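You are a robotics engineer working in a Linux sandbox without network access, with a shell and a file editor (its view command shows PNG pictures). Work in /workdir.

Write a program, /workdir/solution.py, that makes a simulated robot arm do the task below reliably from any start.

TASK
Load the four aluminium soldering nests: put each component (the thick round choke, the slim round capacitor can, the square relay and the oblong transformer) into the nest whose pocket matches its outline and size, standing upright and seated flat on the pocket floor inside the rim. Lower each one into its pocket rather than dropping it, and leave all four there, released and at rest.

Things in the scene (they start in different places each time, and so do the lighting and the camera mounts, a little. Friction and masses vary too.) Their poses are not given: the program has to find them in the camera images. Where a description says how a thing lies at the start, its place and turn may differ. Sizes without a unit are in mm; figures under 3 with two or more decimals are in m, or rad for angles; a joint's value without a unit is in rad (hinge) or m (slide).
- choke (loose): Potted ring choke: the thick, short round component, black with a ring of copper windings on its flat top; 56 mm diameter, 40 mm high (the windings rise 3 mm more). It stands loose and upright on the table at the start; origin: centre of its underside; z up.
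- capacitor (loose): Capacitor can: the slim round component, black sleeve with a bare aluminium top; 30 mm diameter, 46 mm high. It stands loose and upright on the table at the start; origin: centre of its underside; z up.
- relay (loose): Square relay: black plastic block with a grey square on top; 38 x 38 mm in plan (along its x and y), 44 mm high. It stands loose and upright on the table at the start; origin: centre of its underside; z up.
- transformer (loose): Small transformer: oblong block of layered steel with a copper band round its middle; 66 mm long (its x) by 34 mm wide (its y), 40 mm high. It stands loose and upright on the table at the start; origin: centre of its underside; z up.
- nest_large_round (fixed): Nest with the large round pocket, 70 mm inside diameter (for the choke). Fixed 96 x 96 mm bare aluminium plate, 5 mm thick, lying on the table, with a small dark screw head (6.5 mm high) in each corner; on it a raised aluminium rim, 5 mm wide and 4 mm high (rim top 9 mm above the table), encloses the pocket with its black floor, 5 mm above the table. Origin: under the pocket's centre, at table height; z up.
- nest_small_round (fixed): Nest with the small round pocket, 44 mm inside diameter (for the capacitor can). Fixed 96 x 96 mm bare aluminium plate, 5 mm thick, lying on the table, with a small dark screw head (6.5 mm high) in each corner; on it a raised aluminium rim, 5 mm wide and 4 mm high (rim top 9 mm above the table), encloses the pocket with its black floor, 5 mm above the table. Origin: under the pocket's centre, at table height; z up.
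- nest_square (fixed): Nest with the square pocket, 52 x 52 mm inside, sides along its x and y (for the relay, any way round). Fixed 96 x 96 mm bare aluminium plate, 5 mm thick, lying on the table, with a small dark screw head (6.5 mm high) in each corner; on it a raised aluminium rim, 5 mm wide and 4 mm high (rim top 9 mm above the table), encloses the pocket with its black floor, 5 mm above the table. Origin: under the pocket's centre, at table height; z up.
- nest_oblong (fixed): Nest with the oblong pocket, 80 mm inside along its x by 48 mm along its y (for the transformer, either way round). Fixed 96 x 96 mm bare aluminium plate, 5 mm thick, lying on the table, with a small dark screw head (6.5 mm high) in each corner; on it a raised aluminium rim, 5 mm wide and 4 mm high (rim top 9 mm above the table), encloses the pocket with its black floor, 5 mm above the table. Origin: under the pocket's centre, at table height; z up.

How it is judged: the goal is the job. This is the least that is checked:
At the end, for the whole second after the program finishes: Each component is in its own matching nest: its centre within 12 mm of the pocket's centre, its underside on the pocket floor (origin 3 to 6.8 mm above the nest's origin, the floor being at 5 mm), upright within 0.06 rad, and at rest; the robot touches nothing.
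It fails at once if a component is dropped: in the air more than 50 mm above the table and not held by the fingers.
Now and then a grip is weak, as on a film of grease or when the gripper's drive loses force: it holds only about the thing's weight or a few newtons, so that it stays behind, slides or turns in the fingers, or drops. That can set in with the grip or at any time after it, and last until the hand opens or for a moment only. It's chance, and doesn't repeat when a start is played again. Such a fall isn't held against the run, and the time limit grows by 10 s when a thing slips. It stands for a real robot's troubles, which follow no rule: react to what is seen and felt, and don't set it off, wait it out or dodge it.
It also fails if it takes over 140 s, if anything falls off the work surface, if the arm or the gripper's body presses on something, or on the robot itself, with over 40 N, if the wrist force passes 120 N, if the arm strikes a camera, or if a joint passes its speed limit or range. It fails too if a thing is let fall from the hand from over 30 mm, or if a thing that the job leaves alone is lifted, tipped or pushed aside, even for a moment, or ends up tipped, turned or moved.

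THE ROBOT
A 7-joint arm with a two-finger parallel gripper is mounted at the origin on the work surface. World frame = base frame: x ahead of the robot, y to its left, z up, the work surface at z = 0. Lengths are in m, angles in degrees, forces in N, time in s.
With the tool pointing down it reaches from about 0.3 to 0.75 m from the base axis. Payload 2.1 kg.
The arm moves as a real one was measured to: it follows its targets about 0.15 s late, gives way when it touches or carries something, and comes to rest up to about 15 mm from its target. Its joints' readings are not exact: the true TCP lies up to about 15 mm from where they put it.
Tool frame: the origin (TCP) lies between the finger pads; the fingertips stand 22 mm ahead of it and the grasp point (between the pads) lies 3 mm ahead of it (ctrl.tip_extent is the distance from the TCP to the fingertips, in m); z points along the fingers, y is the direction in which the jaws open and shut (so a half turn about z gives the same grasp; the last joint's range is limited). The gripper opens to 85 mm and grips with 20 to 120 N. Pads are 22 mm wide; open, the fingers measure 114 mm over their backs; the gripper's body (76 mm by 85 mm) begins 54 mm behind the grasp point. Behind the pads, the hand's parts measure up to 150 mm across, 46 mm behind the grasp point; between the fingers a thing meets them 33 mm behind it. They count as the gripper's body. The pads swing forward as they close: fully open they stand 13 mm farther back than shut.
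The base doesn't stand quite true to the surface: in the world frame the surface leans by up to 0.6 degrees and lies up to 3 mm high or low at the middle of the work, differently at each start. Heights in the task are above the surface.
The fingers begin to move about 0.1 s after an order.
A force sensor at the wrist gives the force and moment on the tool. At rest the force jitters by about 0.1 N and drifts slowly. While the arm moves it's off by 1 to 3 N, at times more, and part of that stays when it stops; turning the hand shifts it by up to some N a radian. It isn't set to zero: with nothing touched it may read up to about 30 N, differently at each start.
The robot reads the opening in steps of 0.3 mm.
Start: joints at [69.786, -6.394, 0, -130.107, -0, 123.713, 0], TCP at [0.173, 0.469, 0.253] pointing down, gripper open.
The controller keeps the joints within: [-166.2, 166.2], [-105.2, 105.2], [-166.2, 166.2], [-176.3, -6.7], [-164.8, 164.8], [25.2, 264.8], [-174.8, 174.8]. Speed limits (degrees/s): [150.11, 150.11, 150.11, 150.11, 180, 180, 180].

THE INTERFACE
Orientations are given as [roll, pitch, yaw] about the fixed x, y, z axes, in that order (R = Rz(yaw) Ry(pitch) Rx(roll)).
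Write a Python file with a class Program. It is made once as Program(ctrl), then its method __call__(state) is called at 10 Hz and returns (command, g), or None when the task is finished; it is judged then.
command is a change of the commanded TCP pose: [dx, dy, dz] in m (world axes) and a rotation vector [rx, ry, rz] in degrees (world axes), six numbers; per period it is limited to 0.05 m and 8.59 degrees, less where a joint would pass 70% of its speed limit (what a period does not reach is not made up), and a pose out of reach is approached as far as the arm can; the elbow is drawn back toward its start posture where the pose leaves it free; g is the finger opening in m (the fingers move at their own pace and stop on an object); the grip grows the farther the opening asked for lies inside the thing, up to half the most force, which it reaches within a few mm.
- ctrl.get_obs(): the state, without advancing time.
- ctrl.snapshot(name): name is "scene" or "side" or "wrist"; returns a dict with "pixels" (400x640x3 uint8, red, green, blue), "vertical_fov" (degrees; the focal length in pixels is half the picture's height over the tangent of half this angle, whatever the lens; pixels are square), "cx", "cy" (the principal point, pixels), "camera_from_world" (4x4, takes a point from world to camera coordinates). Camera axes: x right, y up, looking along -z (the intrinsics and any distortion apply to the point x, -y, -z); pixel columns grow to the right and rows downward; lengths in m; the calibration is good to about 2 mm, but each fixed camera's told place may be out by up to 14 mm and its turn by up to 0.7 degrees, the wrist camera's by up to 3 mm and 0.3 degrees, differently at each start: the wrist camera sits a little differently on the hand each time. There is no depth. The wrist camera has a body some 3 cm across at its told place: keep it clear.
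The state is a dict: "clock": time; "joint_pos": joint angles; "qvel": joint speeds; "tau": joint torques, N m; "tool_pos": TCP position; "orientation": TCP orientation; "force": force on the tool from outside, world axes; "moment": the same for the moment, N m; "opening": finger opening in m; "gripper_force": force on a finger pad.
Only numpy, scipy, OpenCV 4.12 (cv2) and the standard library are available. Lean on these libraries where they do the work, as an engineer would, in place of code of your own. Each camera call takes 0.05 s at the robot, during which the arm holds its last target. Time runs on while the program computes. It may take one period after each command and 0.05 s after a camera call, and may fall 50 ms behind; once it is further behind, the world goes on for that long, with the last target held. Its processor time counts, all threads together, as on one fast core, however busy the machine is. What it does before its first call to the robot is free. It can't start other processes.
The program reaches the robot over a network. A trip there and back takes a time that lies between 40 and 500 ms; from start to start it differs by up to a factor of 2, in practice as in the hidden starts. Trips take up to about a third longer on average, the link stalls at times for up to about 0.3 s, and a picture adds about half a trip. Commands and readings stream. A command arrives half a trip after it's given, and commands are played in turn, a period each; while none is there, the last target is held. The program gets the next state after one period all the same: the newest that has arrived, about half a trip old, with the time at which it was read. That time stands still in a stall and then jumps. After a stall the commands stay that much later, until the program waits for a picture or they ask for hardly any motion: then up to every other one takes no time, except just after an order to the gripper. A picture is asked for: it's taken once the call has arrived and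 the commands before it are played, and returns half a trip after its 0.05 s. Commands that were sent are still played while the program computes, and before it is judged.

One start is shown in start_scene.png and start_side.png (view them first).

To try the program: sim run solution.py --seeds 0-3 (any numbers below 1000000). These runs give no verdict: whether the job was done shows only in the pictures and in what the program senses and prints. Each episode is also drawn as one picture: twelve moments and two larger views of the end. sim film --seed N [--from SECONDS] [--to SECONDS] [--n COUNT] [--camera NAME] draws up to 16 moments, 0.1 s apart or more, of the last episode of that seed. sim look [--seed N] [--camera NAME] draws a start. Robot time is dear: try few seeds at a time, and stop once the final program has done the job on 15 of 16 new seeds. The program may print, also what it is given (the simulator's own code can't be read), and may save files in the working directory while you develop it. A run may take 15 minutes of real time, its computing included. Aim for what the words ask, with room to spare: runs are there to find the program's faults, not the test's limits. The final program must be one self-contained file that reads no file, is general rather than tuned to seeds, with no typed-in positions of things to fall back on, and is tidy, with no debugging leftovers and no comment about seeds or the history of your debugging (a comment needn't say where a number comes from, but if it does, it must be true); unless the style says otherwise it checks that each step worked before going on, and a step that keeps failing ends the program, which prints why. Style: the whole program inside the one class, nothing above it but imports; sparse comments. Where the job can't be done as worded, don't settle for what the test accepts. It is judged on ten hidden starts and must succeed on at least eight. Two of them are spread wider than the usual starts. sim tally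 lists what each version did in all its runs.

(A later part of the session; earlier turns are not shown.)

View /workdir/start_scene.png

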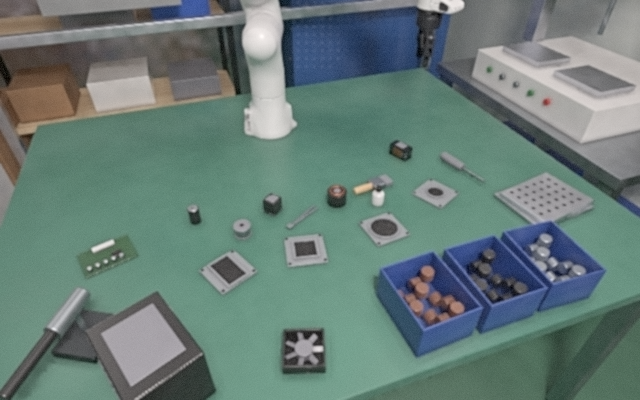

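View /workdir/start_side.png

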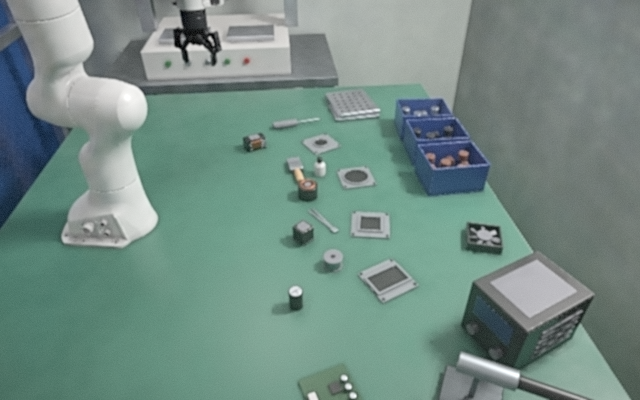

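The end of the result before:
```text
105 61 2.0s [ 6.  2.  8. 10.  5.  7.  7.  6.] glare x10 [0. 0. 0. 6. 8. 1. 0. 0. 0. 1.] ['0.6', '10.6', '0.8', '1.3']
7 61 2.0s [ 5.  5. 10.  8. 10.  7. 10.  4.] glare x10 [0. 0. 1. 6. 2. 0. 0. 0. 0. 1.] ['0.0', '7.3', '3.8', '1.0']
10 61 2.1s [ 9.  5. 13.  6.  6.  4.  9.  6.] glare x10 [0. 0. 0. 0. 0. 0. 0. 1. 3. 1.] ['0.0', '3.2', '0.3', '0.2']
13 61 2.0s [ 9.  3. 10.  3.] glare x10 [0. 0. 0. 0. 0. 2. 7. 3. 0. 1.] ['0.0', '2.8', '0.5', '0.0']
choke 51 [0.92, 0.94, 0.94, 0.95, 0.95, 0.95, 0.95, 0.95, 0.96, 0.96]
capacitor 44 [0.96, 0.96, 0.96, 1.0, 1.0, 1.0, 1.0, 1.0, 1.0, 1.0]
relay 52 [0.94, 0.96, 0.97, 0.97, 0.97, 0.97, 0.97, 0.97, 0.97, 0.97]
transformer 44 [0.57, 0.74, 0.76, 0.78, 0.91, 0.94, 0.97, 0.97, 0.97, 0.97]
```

```bash
cd /workdir; sim run solution.py --seeds 200-207 | grep -v printed
```

```text
seed 200: ran (72.71 s, 3.02 s of it while the program computed)
  peaks (forces smoothed over 0.04 s; joint_speed as a share of its limit): {'wrist_N': 10.69, 'joint_speed': 0.39}
      23.8 s  the capacitor is seated (gap 4.3 mm, tilt 1.2 degrees)
      38.9 s  the choke is seated (gap 4.7 mm, tilt 0.4 degrees)
      55.0 s  the relay is seated (gap 3.9 mm, tilt 0.9 degrees)
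      71.3 s  the transformer is seated (gap 4.6 mm, tilt 1.7 degrees)
      71.3 s  all four components are seated
seed 201: ran (79.08 s, 3.02 s of it while the program computed)
  peaks (forces smoothed over 0.04 s; joint_speed as a share of its limit): {'wrist_N': 9.41, 'joint_speed': 0.45}
      27.7 s  the capacitor is seated (gap 4.3 mm, tilt 1.0 degrees)
      43.4 s  the choke is seated (gap 4.4 mm, tilt 0.5 degrees)
      60.4 s  the relay is seated (gap 5.5 mm, tilt 1.5 degrees)
      77.6 s  the transformer is seated (gap 5.2 mm, tilt 1.3 degrees)
      77.6 s  all four components are seated
seed 202: ran (84.31 s, 3.27 s of it while the program computed)
  peaks (forces smoothed over 0.04 s; joint_speed as a share of its limit): {'wrist_N': 10.09, 'joint_speed': 0.5}
      26.1 s  the choke is seated (gap 4.9 mm, tilt 0.2 degrees)
      42.2 s  the capacitor is seated (gap 4.7 mm, tilt 0.2 degrees)
      47.8 s  trouble with the transformer: it slipped out of the fingers
      66.0 s  the transformer is seated (gap 5.1 mm, tilt 0.9 degrees)
      82.8 s  the relay is seated (gap 3.9 mm, tilt 0.8 degrees)
      82.8 s  all four components are seated
seed 203: ran (86.93 s, 3.21 s of it while the program computed)
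  peaks (forces smoothed over 0.04 s; joint_speed as a share of its limit): {'wrist_N': 11.16, 'joint_speed': 0.49}
      25.6 s  the choke is seated (gap 4.3 mm, tilt 0.7 degrees)
      42.5 s  the relay is seated (gap 5.5 mm, tilt 1.2 degrees)
      59.6 s  the capacitor is seated (gap 3.8 mm, tilt 1.3 degrees)
      66.2 s  trouble with the transformer: it slipped out of the fingers
      85.4 s  the transformer is seated (gap 5.6 mm, tilt 2.1 degrees)
      85.4 s  all four components are seated
seed 204: ran (75.88 s, 3.17 s of it while the program computed)
  peaks (forces smoothed over 0.04 s; joint_speed as a share of its limit): {'wrist_N': 10.07, 'joint_speed': 0.49}
      25.1 s  the relay is seated (gap 5.2 mm, tilt 0.5 degrees)
      41.0 s  the choke is seated (gap 4.4 mm, tilt 0.9 degrees)
      57.9 s  the capacitor is seated (gap 5.9 mm, tilt 1.0 degrees)
      74.4 s  the transformer is seated (gap 1.8 mm, tilt 1.4 degrees)
      74.4 s  all four components are seated
seed 205: ran (77.1 s, 4.37 s of it while the program computed)
  peaks (forces smoothed over 0.04 s; joint_speed as a share of its limit): {'wrist_N': 10.47, 'joint_speed': 0.44}
      25.1 s  the choke is seated (gap 5.0 mm, tilt 1.0 degrees)
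      40.3 s  the capacitor is seated (gap 4.9 mm, tilt 1.6 degrees)
      48.8 s  the transformer is felt in the fingers but not made out
      51.0 s  the transformer is felt in the fingers but not made out
      59.1 s  the transformer is seated (gap 5.8 mm, tilt 0.6 degrees)
      75.6 s  the relay is seated (gap 5.7 mm, tilt 0.5 degrees)
      75.6 s  all four components are seated
seed 206: ran (80.06 s, 3.04 s of it while the program computed)
  peaks (forces smoothed over 0.04 s; joint_speed as a share of its limit): {'wrist_N': 10.33, 'joint_speed': 0.46}
      27.5 s  the relay is seated (gap 5.4 mm, tilt 1.8 degrees)
      44.6 s  the capacitor is seated (gap 2.7 mm, tilt 1.7 degrees)
      61.3 s  the choke is seated (gap 5.0 mm, tilt 0.9 degrees)
      78.6 s  the transformer is seated (gap 4.9 mm, tilt 2.5 degrees)
      78.6 s  all four components are seated
seed 207: ran (76.28 s, 3.03 s of it while the program computed)
  peaks (forces smoothed over 0.04 s; joint_speed as a share of its limit): {'wrist_N': 10.34, 'joint_speed': 0.45}
      25.5 s  the choke is seated (gap 5.4 mm, tilt 0.9 degrees)
      41.9 s  the capacitor is seated (gap 5.4 mm, tilt 1.3 degrees)
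      58.4 s  the relay is seated (gap 5.2 mm, tilt 1.5 degrees)
      74.8 s  the transformer is seated (gap 5.1 mm, tilt 0.9 degrees)
      74.8 s  all four components are seated
seed 200 drawn, picture: /workdir/pics/film_43_200.png
seed 201 drawn, picture: /workdir/pics/film_43_201.png
seed 202 drawn, picture: /workdir/pics/film_43_202.png
seed 203 drawn, picture: /workdir/pics/film_43_203.png
seed 204 drawn, picture: /workdir/pics/film_43_204.png
seed 205 drawn, picture: /workdir/pics/film_43_205.png
seed 206 drawn, picture: /workdir/pics/film_43_206.png
seed 207 drawn, picture: /workdir/pics/film_43_207.png
8 run
```

```bash
cd /workdir; sim run solution.py --seeds 208-215 | grep -v printed
```

```text
seed 208: ran (74.79 s, 3.02 s of it while the program computed)
  peaks (forces smoothed over 0.04 s; joint_speed as a share of its limit): {'wrist_N': 9.72, 'joint_speed': 0.36}
      26.3 s  the choke is seated (gap 5.4 mm, tilt 0.7 degrees)
      43.0 s  the capacitor is seated (gap 4.5 mm, tilt 1.2 degrees)
      58.7 s  the relay is seated (gap 4.8 mm, tilt 1.4 degrees)
      73.3 s  the transformer is seated (gap 6.5 mm, tilt 1.9 degrees)
      73.3 s  all four components are seated
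seed 209: ran (111.87 s, 10.22 s of it while the program computed)
  peaks (forces smoothed over 0.04 s; joint_speed as a share of its limit): {'wrist_N': 18.65, 'joint_speed': 0.51}
      25.1 s  the choke is seated (gap 4.5 mm, tilt 1.4 degrees)
      42.3 s  the capacitor is seated (gap 5.8 mm, tilt 1.7 degrees)
      57.9 s  the relay is seated (gap 4.5 mm, tilt 0.7 degrees)
      69.4 s  the transformer is felt in the fingers but not made out
      71.5 s  the transformer is felt in the fingers but not made out
      73.2 s  the transformer is felt in the fingers but not made out
      75.5 s  the transformer is felt in the fingers but not made out
      75.5 s  the transformer did not go cleanly into its pocket
      78.3 s  the transformer is felt in the fingers but not made out
      80.2 s  the transformer is felt in the fingers but not made out
      82.5 s  the transformer is felt in the fingers but not made out
      82.5 s  the transformer did not go cleanly into its pocket
      85.0 s  the transformer is felt in the fingers but not made out
      86.5 s  the transformer is felt in the fingers but not made out
      88.8 s  the transformer is felt in the fingers but not made out
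      93.0 s  trouble with the transformer: it may be on the rim (gap -0.1 mm, tilt 0.8 degrees)
     110.4 s  the transformer is seated (gap 1.0 mm, tilt 0.9 degrees)
     110.4 s  all four components are seated
seed 210: ran (79.67 s, 3.18 s of it while the program computed)
  peaks (forces smoothed over 0.04 s; joint_speed as a share of its limit): {'wrist_N': 10.36, 'joint_speed': 0.47}
      25.3 s  the choke is seated (gap 4.7 mm, tilt 2.0 degrees)
      43.9 s  the capacitor is seated (gap 6.1 mm, tilt 1.3 degrees)
      60.2 s  the relay is seated (gap 5.9 mm, tilt 1.8 degrees)
      78.2 s  the transformer is seated (gap 3.3 mm, tilt 1.5 degrees)
      78.2 s  all four components are seated
seed 211: ran (69.85 s, 2.93 s of it while the program computed)
  peaks (forces smoothed over 0.04 s; joint_speed as a share of its limit): {'wrist_N': 9.34, 'joint_speed': 0.48}
      24.0 s  the capacitor is seated (gap 3.3 mm, tilt 1.6 degrees)
      38.1 s  the choke is seated (gap 5.4 mm, tilt 0.9 degrees)
      53.4 s  the relay is seated (gap 5.0 mm, tilt 1.2 degrees)
      68.4 s  the transformer is seated (gap 6.6 mm, tilt 1.8 degrees)
      68.4 s  all four components are seated
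seed 212: ran (94.16 s, 3.42 s of it while the program computed)
  peaks (forces smoothed over 0.04 s; joint_speed as a share of its limit): {'wrist_N': 10.14, 'joint_speed': 0.43}
      27.3 s  trouble with the relay: it may be on the rim (gap 5.5 mm, tilt 12.1 degrees)
      41.0 s  the relay is seated (gap 4.5 mm, tilt 1.7 degrees)
      56.2 s  the capacitor is seated (gap 5.8 mm, tilt 1.6 degrees)
      72.7 s  the transformer is seated (gap 5.5 mm, tilt 1.4 degrees)
      92.7 s  the choke is seated (gap 5.9 mm, tilt 0.5 degrees)
      92.7 s  all four components are seated
seed 213: ran (100.28 s, 3.31 s of it while the program computed)
  peaks (forces smoothed over 0.04 s; joint_speed as a share of its limit): {'wrist_N': 9.19, 'joint_speed': 0.47}
      27.1 s  the choke is seated (gap 4.8 mm, tilt 1.3 degrees)
      44.9 s  the capacitor is seated (gap 5.8 mm, tilt 1.6 degrees)
      62.9 s  the relay is seated (gap 5.2 mm, tilt 1.1 degrees)
      84.3 s  trouble with the transformer: it may be on the rim (gap 0.8 mm, tilt 1.8 degrees)
      98.8 s  the transformer is seated (gap 6.4 mm, tilt 1.0 degrees)
      98.8 s  all four components are seated
seed 214: ran (73.33 s, 2.8 s of it while the program computed)
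  peaks (forces smoothed over 0.04 s; joint_speed as a share of its limit): {'wrist_N': 9.62, 'joint_speed': 0.45}
      27.3 s  the choke is seated (gap 5.5 mm, tilt 0.4 degrees)
      42.9 s  the relay is seated (gap 3.7 mm, tilt 0.9 degrees)
      57.2 s  the transformer is seated (gap 6.1 mm, tilt 0.5 degrees)
      71.9 s  the capacitor is seated (gap 5.7 mm, tilt 1.5 degrees)
      71.9 s  all four components are seated
seed 215: ran (76.57 s, 2.88 s of it while the program computed)
  peaks (forces smoothed over 0.04 s; joint_speed as a share of its limit): {'wrist_N': 9.66, 'joint_speed': 0.47}
      25.1 s  the capacitor is seated (gap 6.8 mm, tilt 1.8 degrees)
      43.2 s  the choke is seated (gap 3.6 mm, tilt 1.1 degrees)
      57.7 s  the transformer is seated (gap 5.9 mm, tilt 2.1 degrees)
      75.1 s  the relay is seated (gap 5.2 mm, tilt 1.8 degrees)
      75.1 s  all four components are seated
seed 208 drawn, picture: /workdir/pics/film_51_208.png
seed 209 drawn, picture: /workdir/pics/film_51_209.png
seed 210 drawn, picture: /workdir/pics/film_51_210.png
seed 211 drawn, picture: /workdir/pics/film_51_211.png
seed 212 drawn, picture: /workdir/pics/film_51_212.png
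seed 213 drawn, picture: /workdir/pics/film_51_213.png
seed 214 drawn, picture: /workdir/pics/film_51_214.png
seed 215 drawn, picture: /workdir/pics/film_51_215.png
8 run
```

```bash
cd /workdir; python3 - <<'E'
import cv2,numpy as np
F=[cv2.imread(f'pics/film_{43 if s<208 else 51}_{s}.png') for s in range(200,216)]
for k in (0,1):
    t=[]
    for s,f in list(zip(range(200,216),F))[8*k:8*k+8]:
        c=cv2.resize(f[770:1100,800:1140],None,fx=1.4,fy=1.4,interpolation=2); cv2.putText(c,str(s),(5,25),0,.8,(0,255,255),2); t.append(c)
    cv2.imwrite(f'e{k}.png',np.vstack([np.hstack(t[:4]),np.hstack(t[4:])]))
t=[]
for f in F:
    a,b=f[70:225,0:300],f[520:675,900:1200]
    t.append(cv2.resize(np.dstack([cv2.cvtColor(x,6) for x in (a,a,b)]),None,fx=1.6,fy=1.6,interpolation=2))
cv2.imwrite('m.png',np.vstack([np.hstack(t[i:i+4]) for i in range(0,16,4)]))
E
sim film --seed 209 --from 62 --to 111 --n 12 --camera wrist
```

View /workdir/e0.png

View /workdir/e1.png

View /workdir/m.png

View /workdir/pics/film_51_209.png

```text
picture: /workdir/pics/part_1_209.png
```

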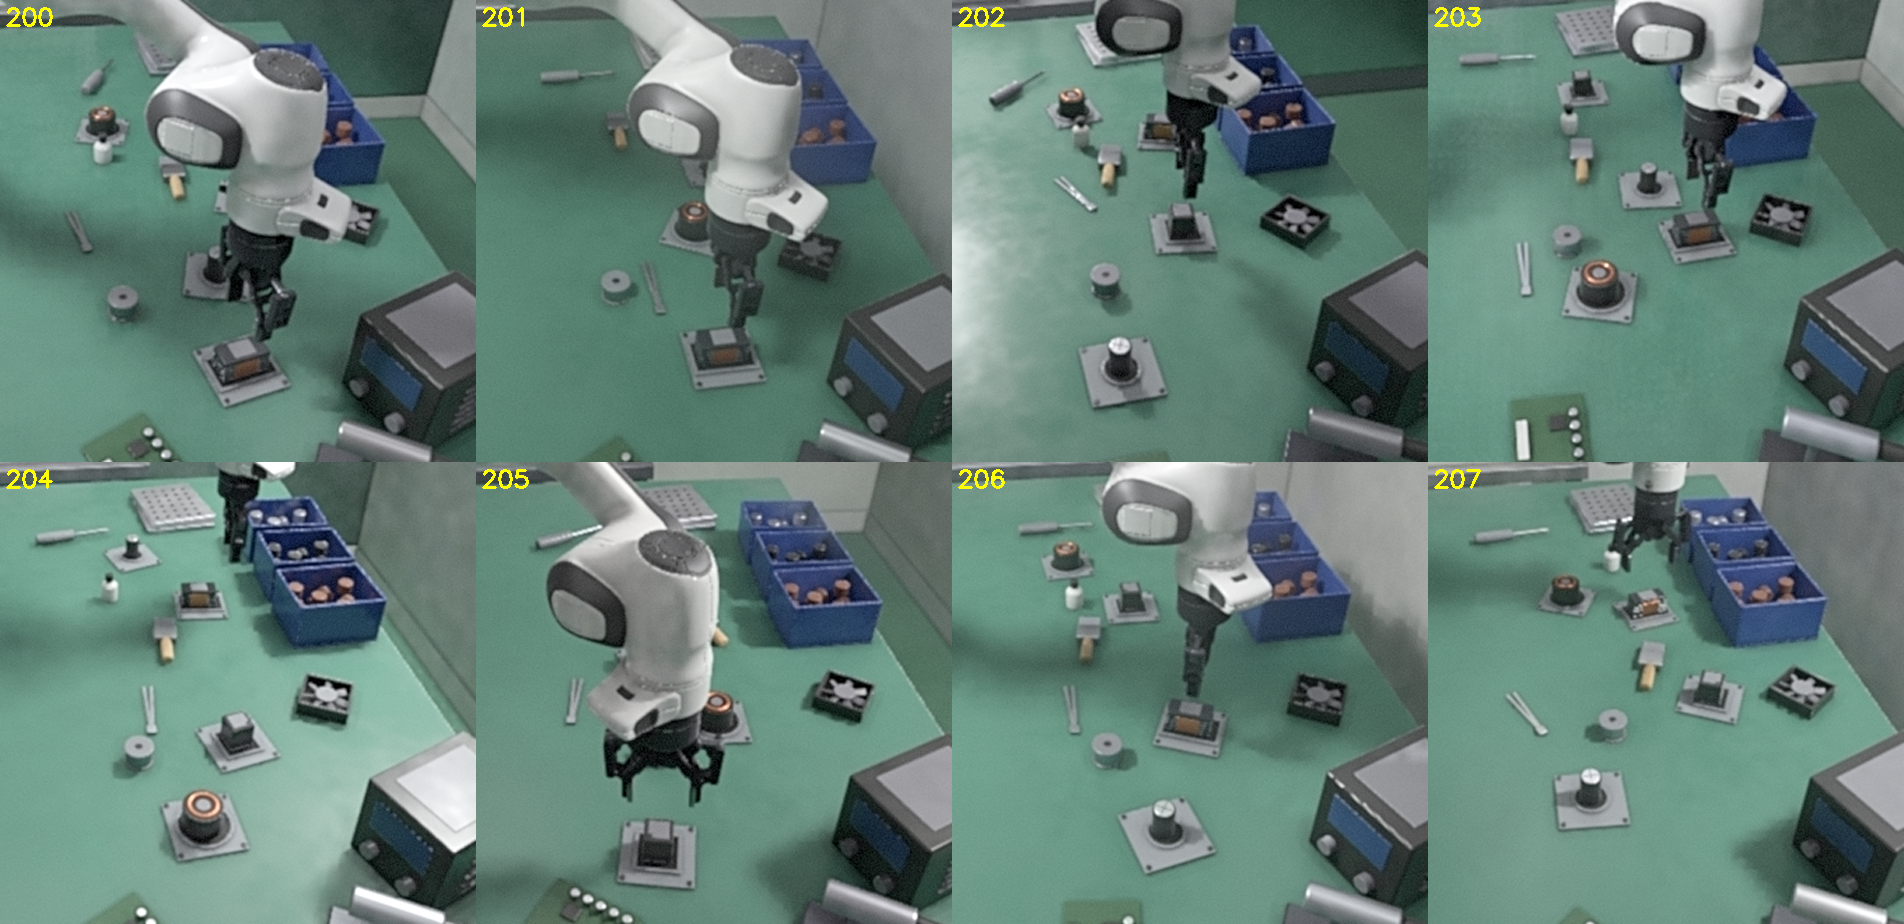

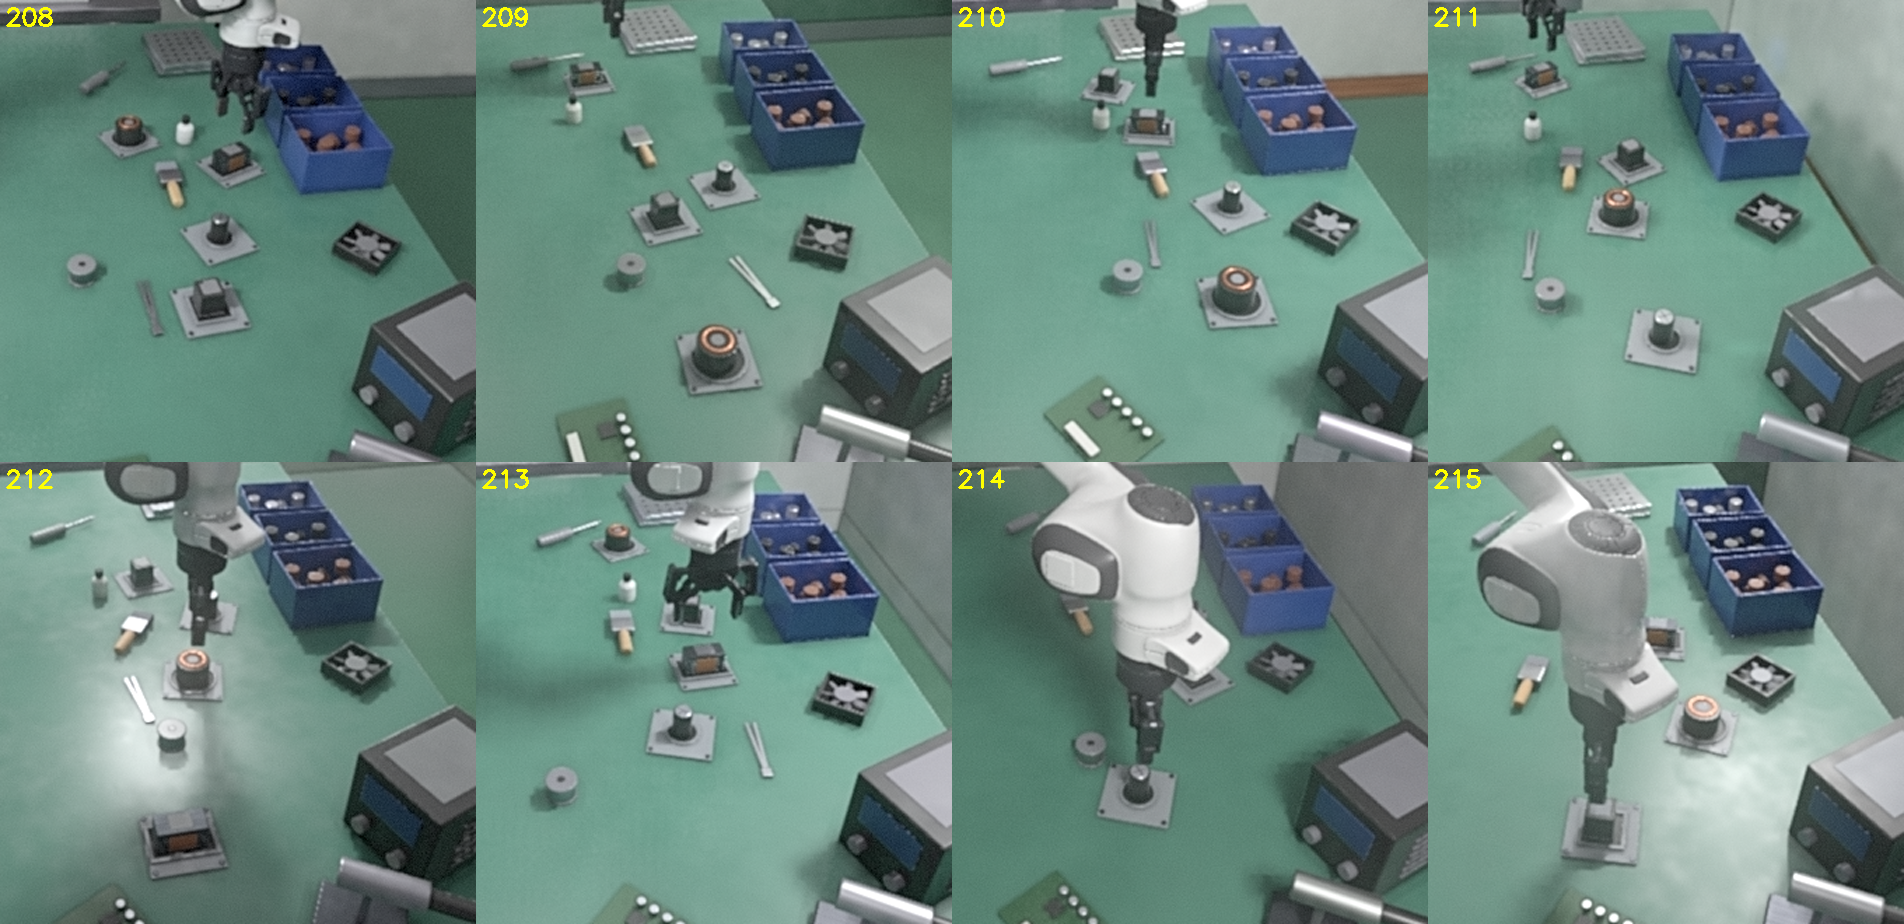

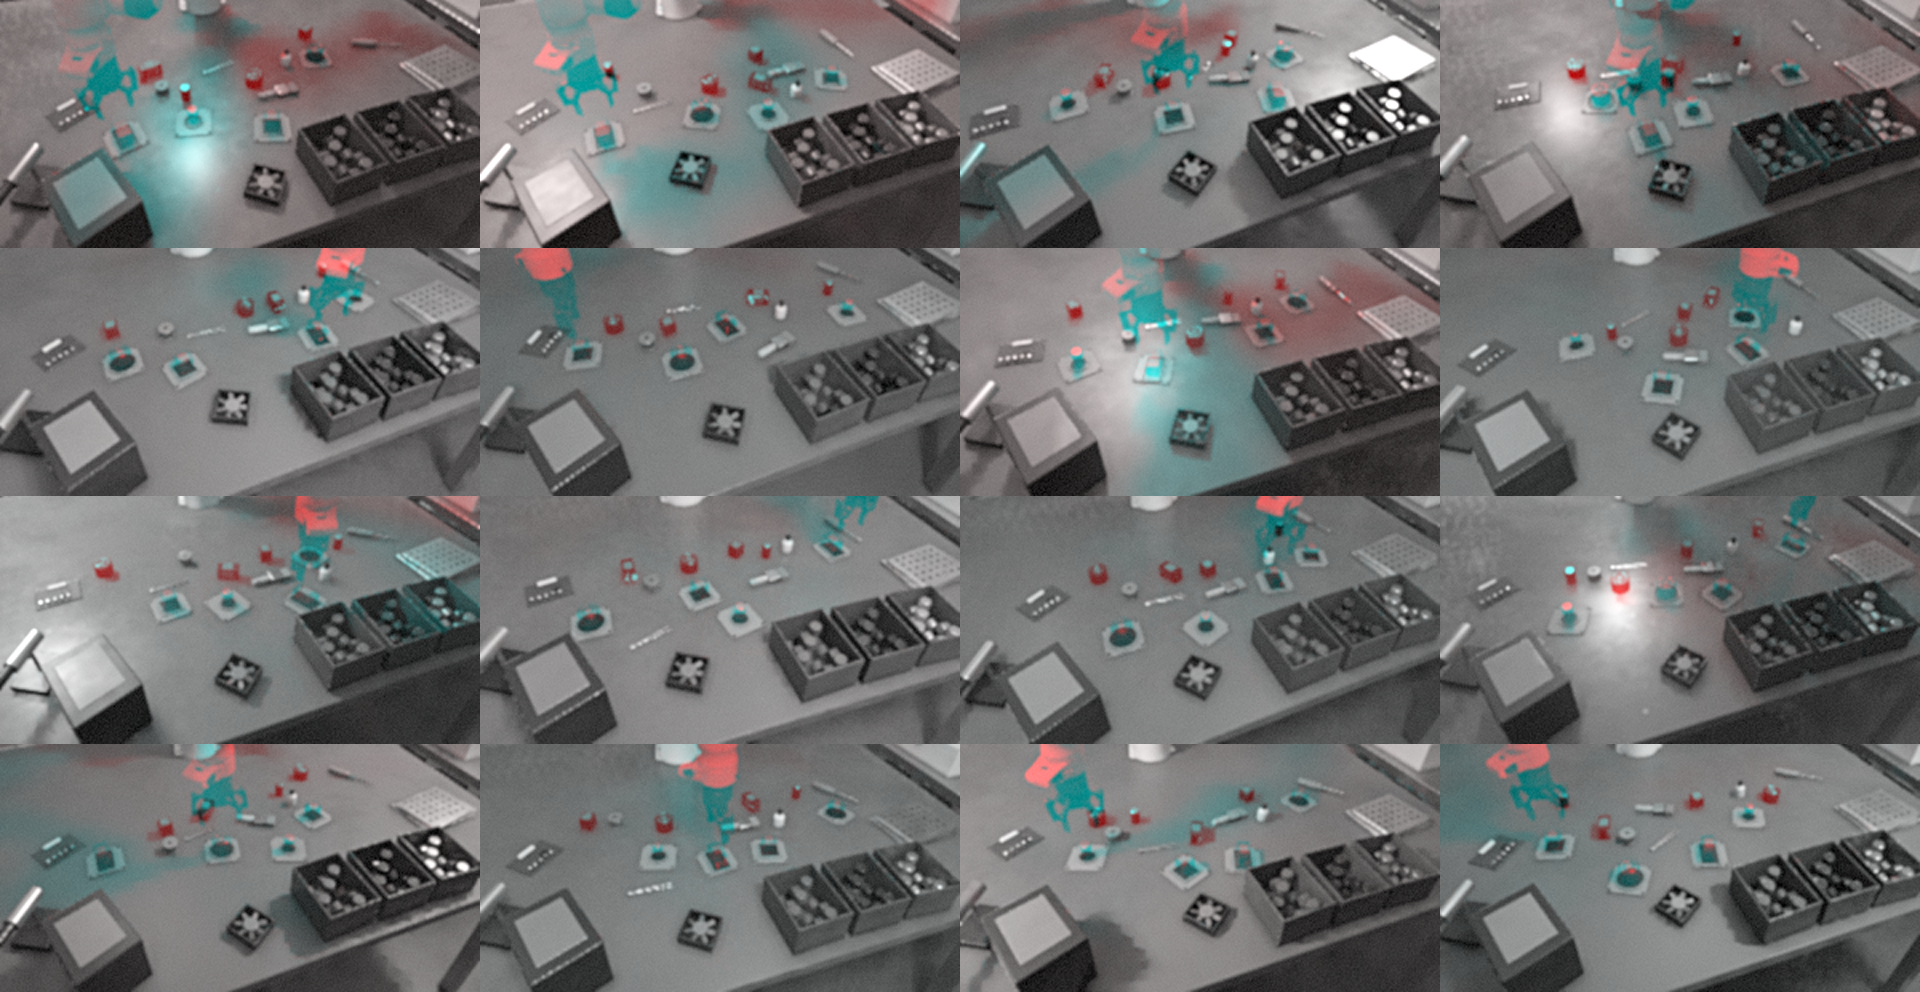

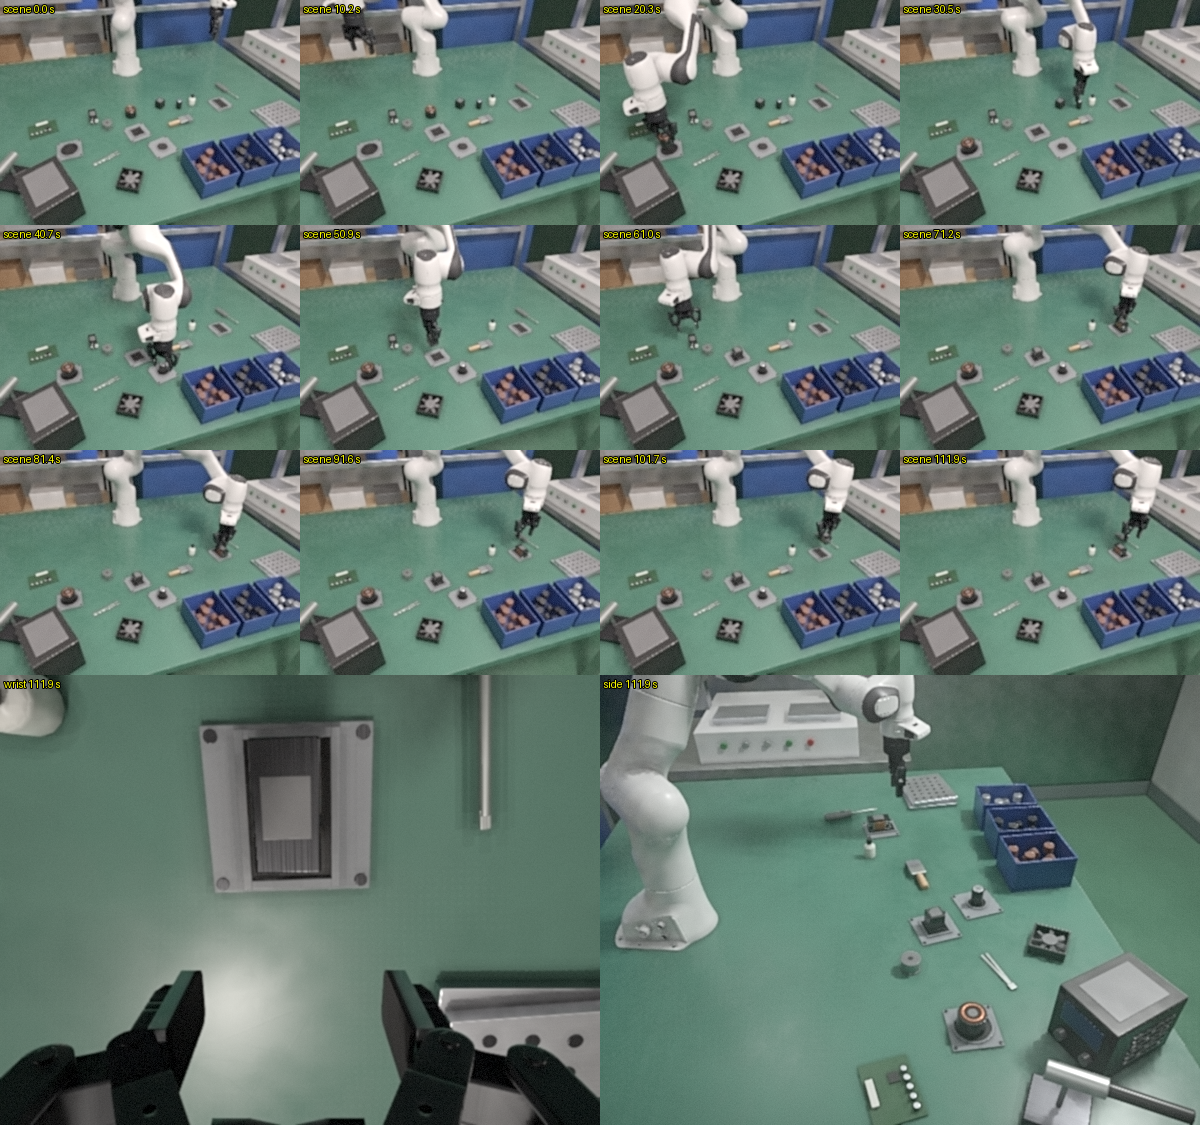

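View /workdir/pics/part_1_209.png

```bash
cd /workdir; sim tally | tail -8; grep -n '#' solution.py; grep -nE 'open\(|pickle|seed|dbg' solution.py; wc -l solution.py; mkdir -p dev; mv *.sh a.txt b.txt m.png m2.png e0.png e1.png data dev/; for f in *.py; do [ $f = solution.py ] || mv $f dev/; done; rm -rf __pycache__; ls
```

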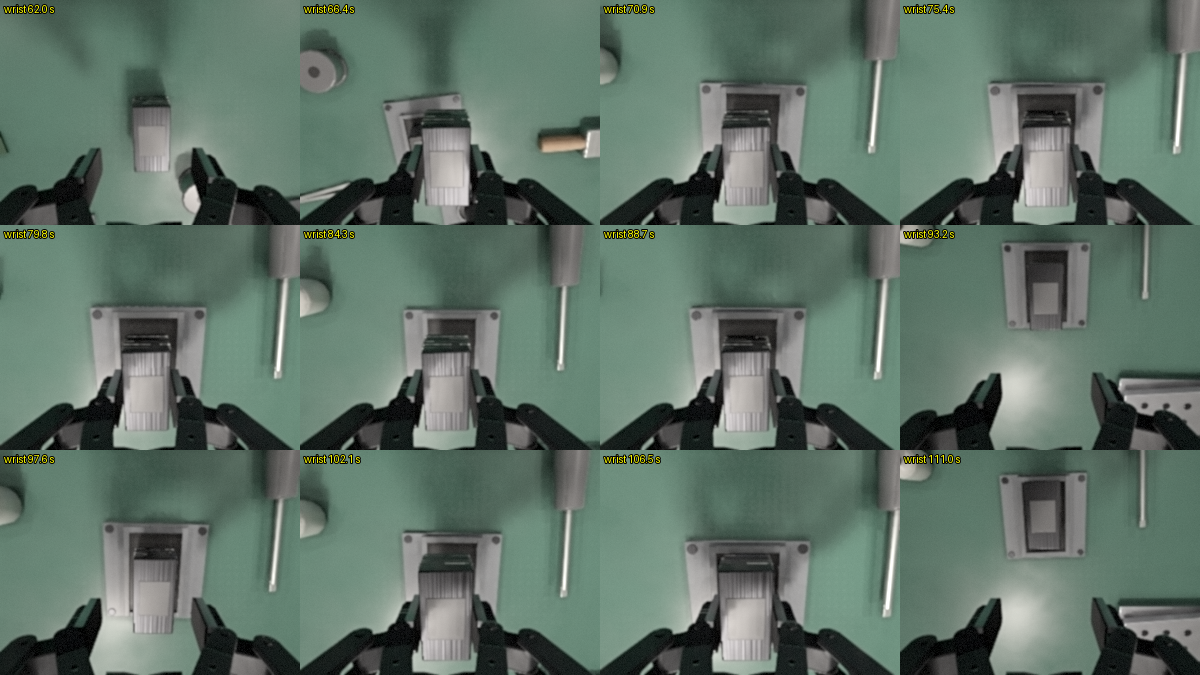

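```text
version 17, dev_9.py: 1 runs, on seeds 9; peak wrist force 10 N, highest fall 0 mm, largest shift of a thing to be left alone 0 mm
version 18, dev_10.py: 1 runs, on seeds 10; peak wrist force 10 N, highest fall 0 mm, largest shift of a thing to be left alone 0 mm
version 19, dev_11.py: 1 runs, on seeds 11; peak wrist force 11 N, highest fall 0 mm, largest shift of a thing to be left alone 0 mm
version 20, dev_f.py: 1 runs, on seeds 12; peak wrist force 13 N, highest fall 0 mm, largest shift of a thing to be left alone 0 mm
version 21, dev_f.py: 1 runs, on seeds 13; peak wrist force 11 N, highest fall 0 mm, largest shift of a thing to be left alone 0 mm
version 22, solution.py: 8 runs, on seeds 100-107; peak wrist force 11 N, highest fall 0 mm, largest shift of a thing to be left alone 0 mm
version 23, dev_105.py: 1 runs, on seeds 105; peak wrist force 10 N, highest fall 0 mm, largest shift of a thing to be left alone 0 mm
version 24, solution.py as it stands: 16 runs, on seeds 200-215; peak wrist force 19 N, highest fall 0 mm, largest shift of a thing to be left alone 0 mm
15:    # Outlines are (diameter,) or (length, width) in mm; a mark on top is (outline, rise, channel, sign).
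27:    # Viewpoints as (radius, bearings); the later sweeps are made only while something is missing.
30:    # Prior spreads of a fit: shifts along x, y, z in m, then turns about z, y, x in rad.
62:    # Models: points on edges, each with its outward normal, image channel and sign of contrast
91:        # The plate's colour edge shows half a millimetre outside its true one.
108:    # Geometry
162:    # Vision
169:        # Weighted so that copper reads about the same as grey.
332:    # Survey
409:    # Choice of grasp
451:    # Motion: generators that yield one command a period
490:        miss[0] += 0.001  # a descent ends about this much nearer the base
498:            # The hand swings outwards as the joints reverse, so it is led inwards.
530:    # Picking
594:    # Placing
648:            # In a weak grip the part slides instead of pushing back.
697:    # The job
759 solution.py
dev
pics
solution.py
start_scene.png
start_side.png
```

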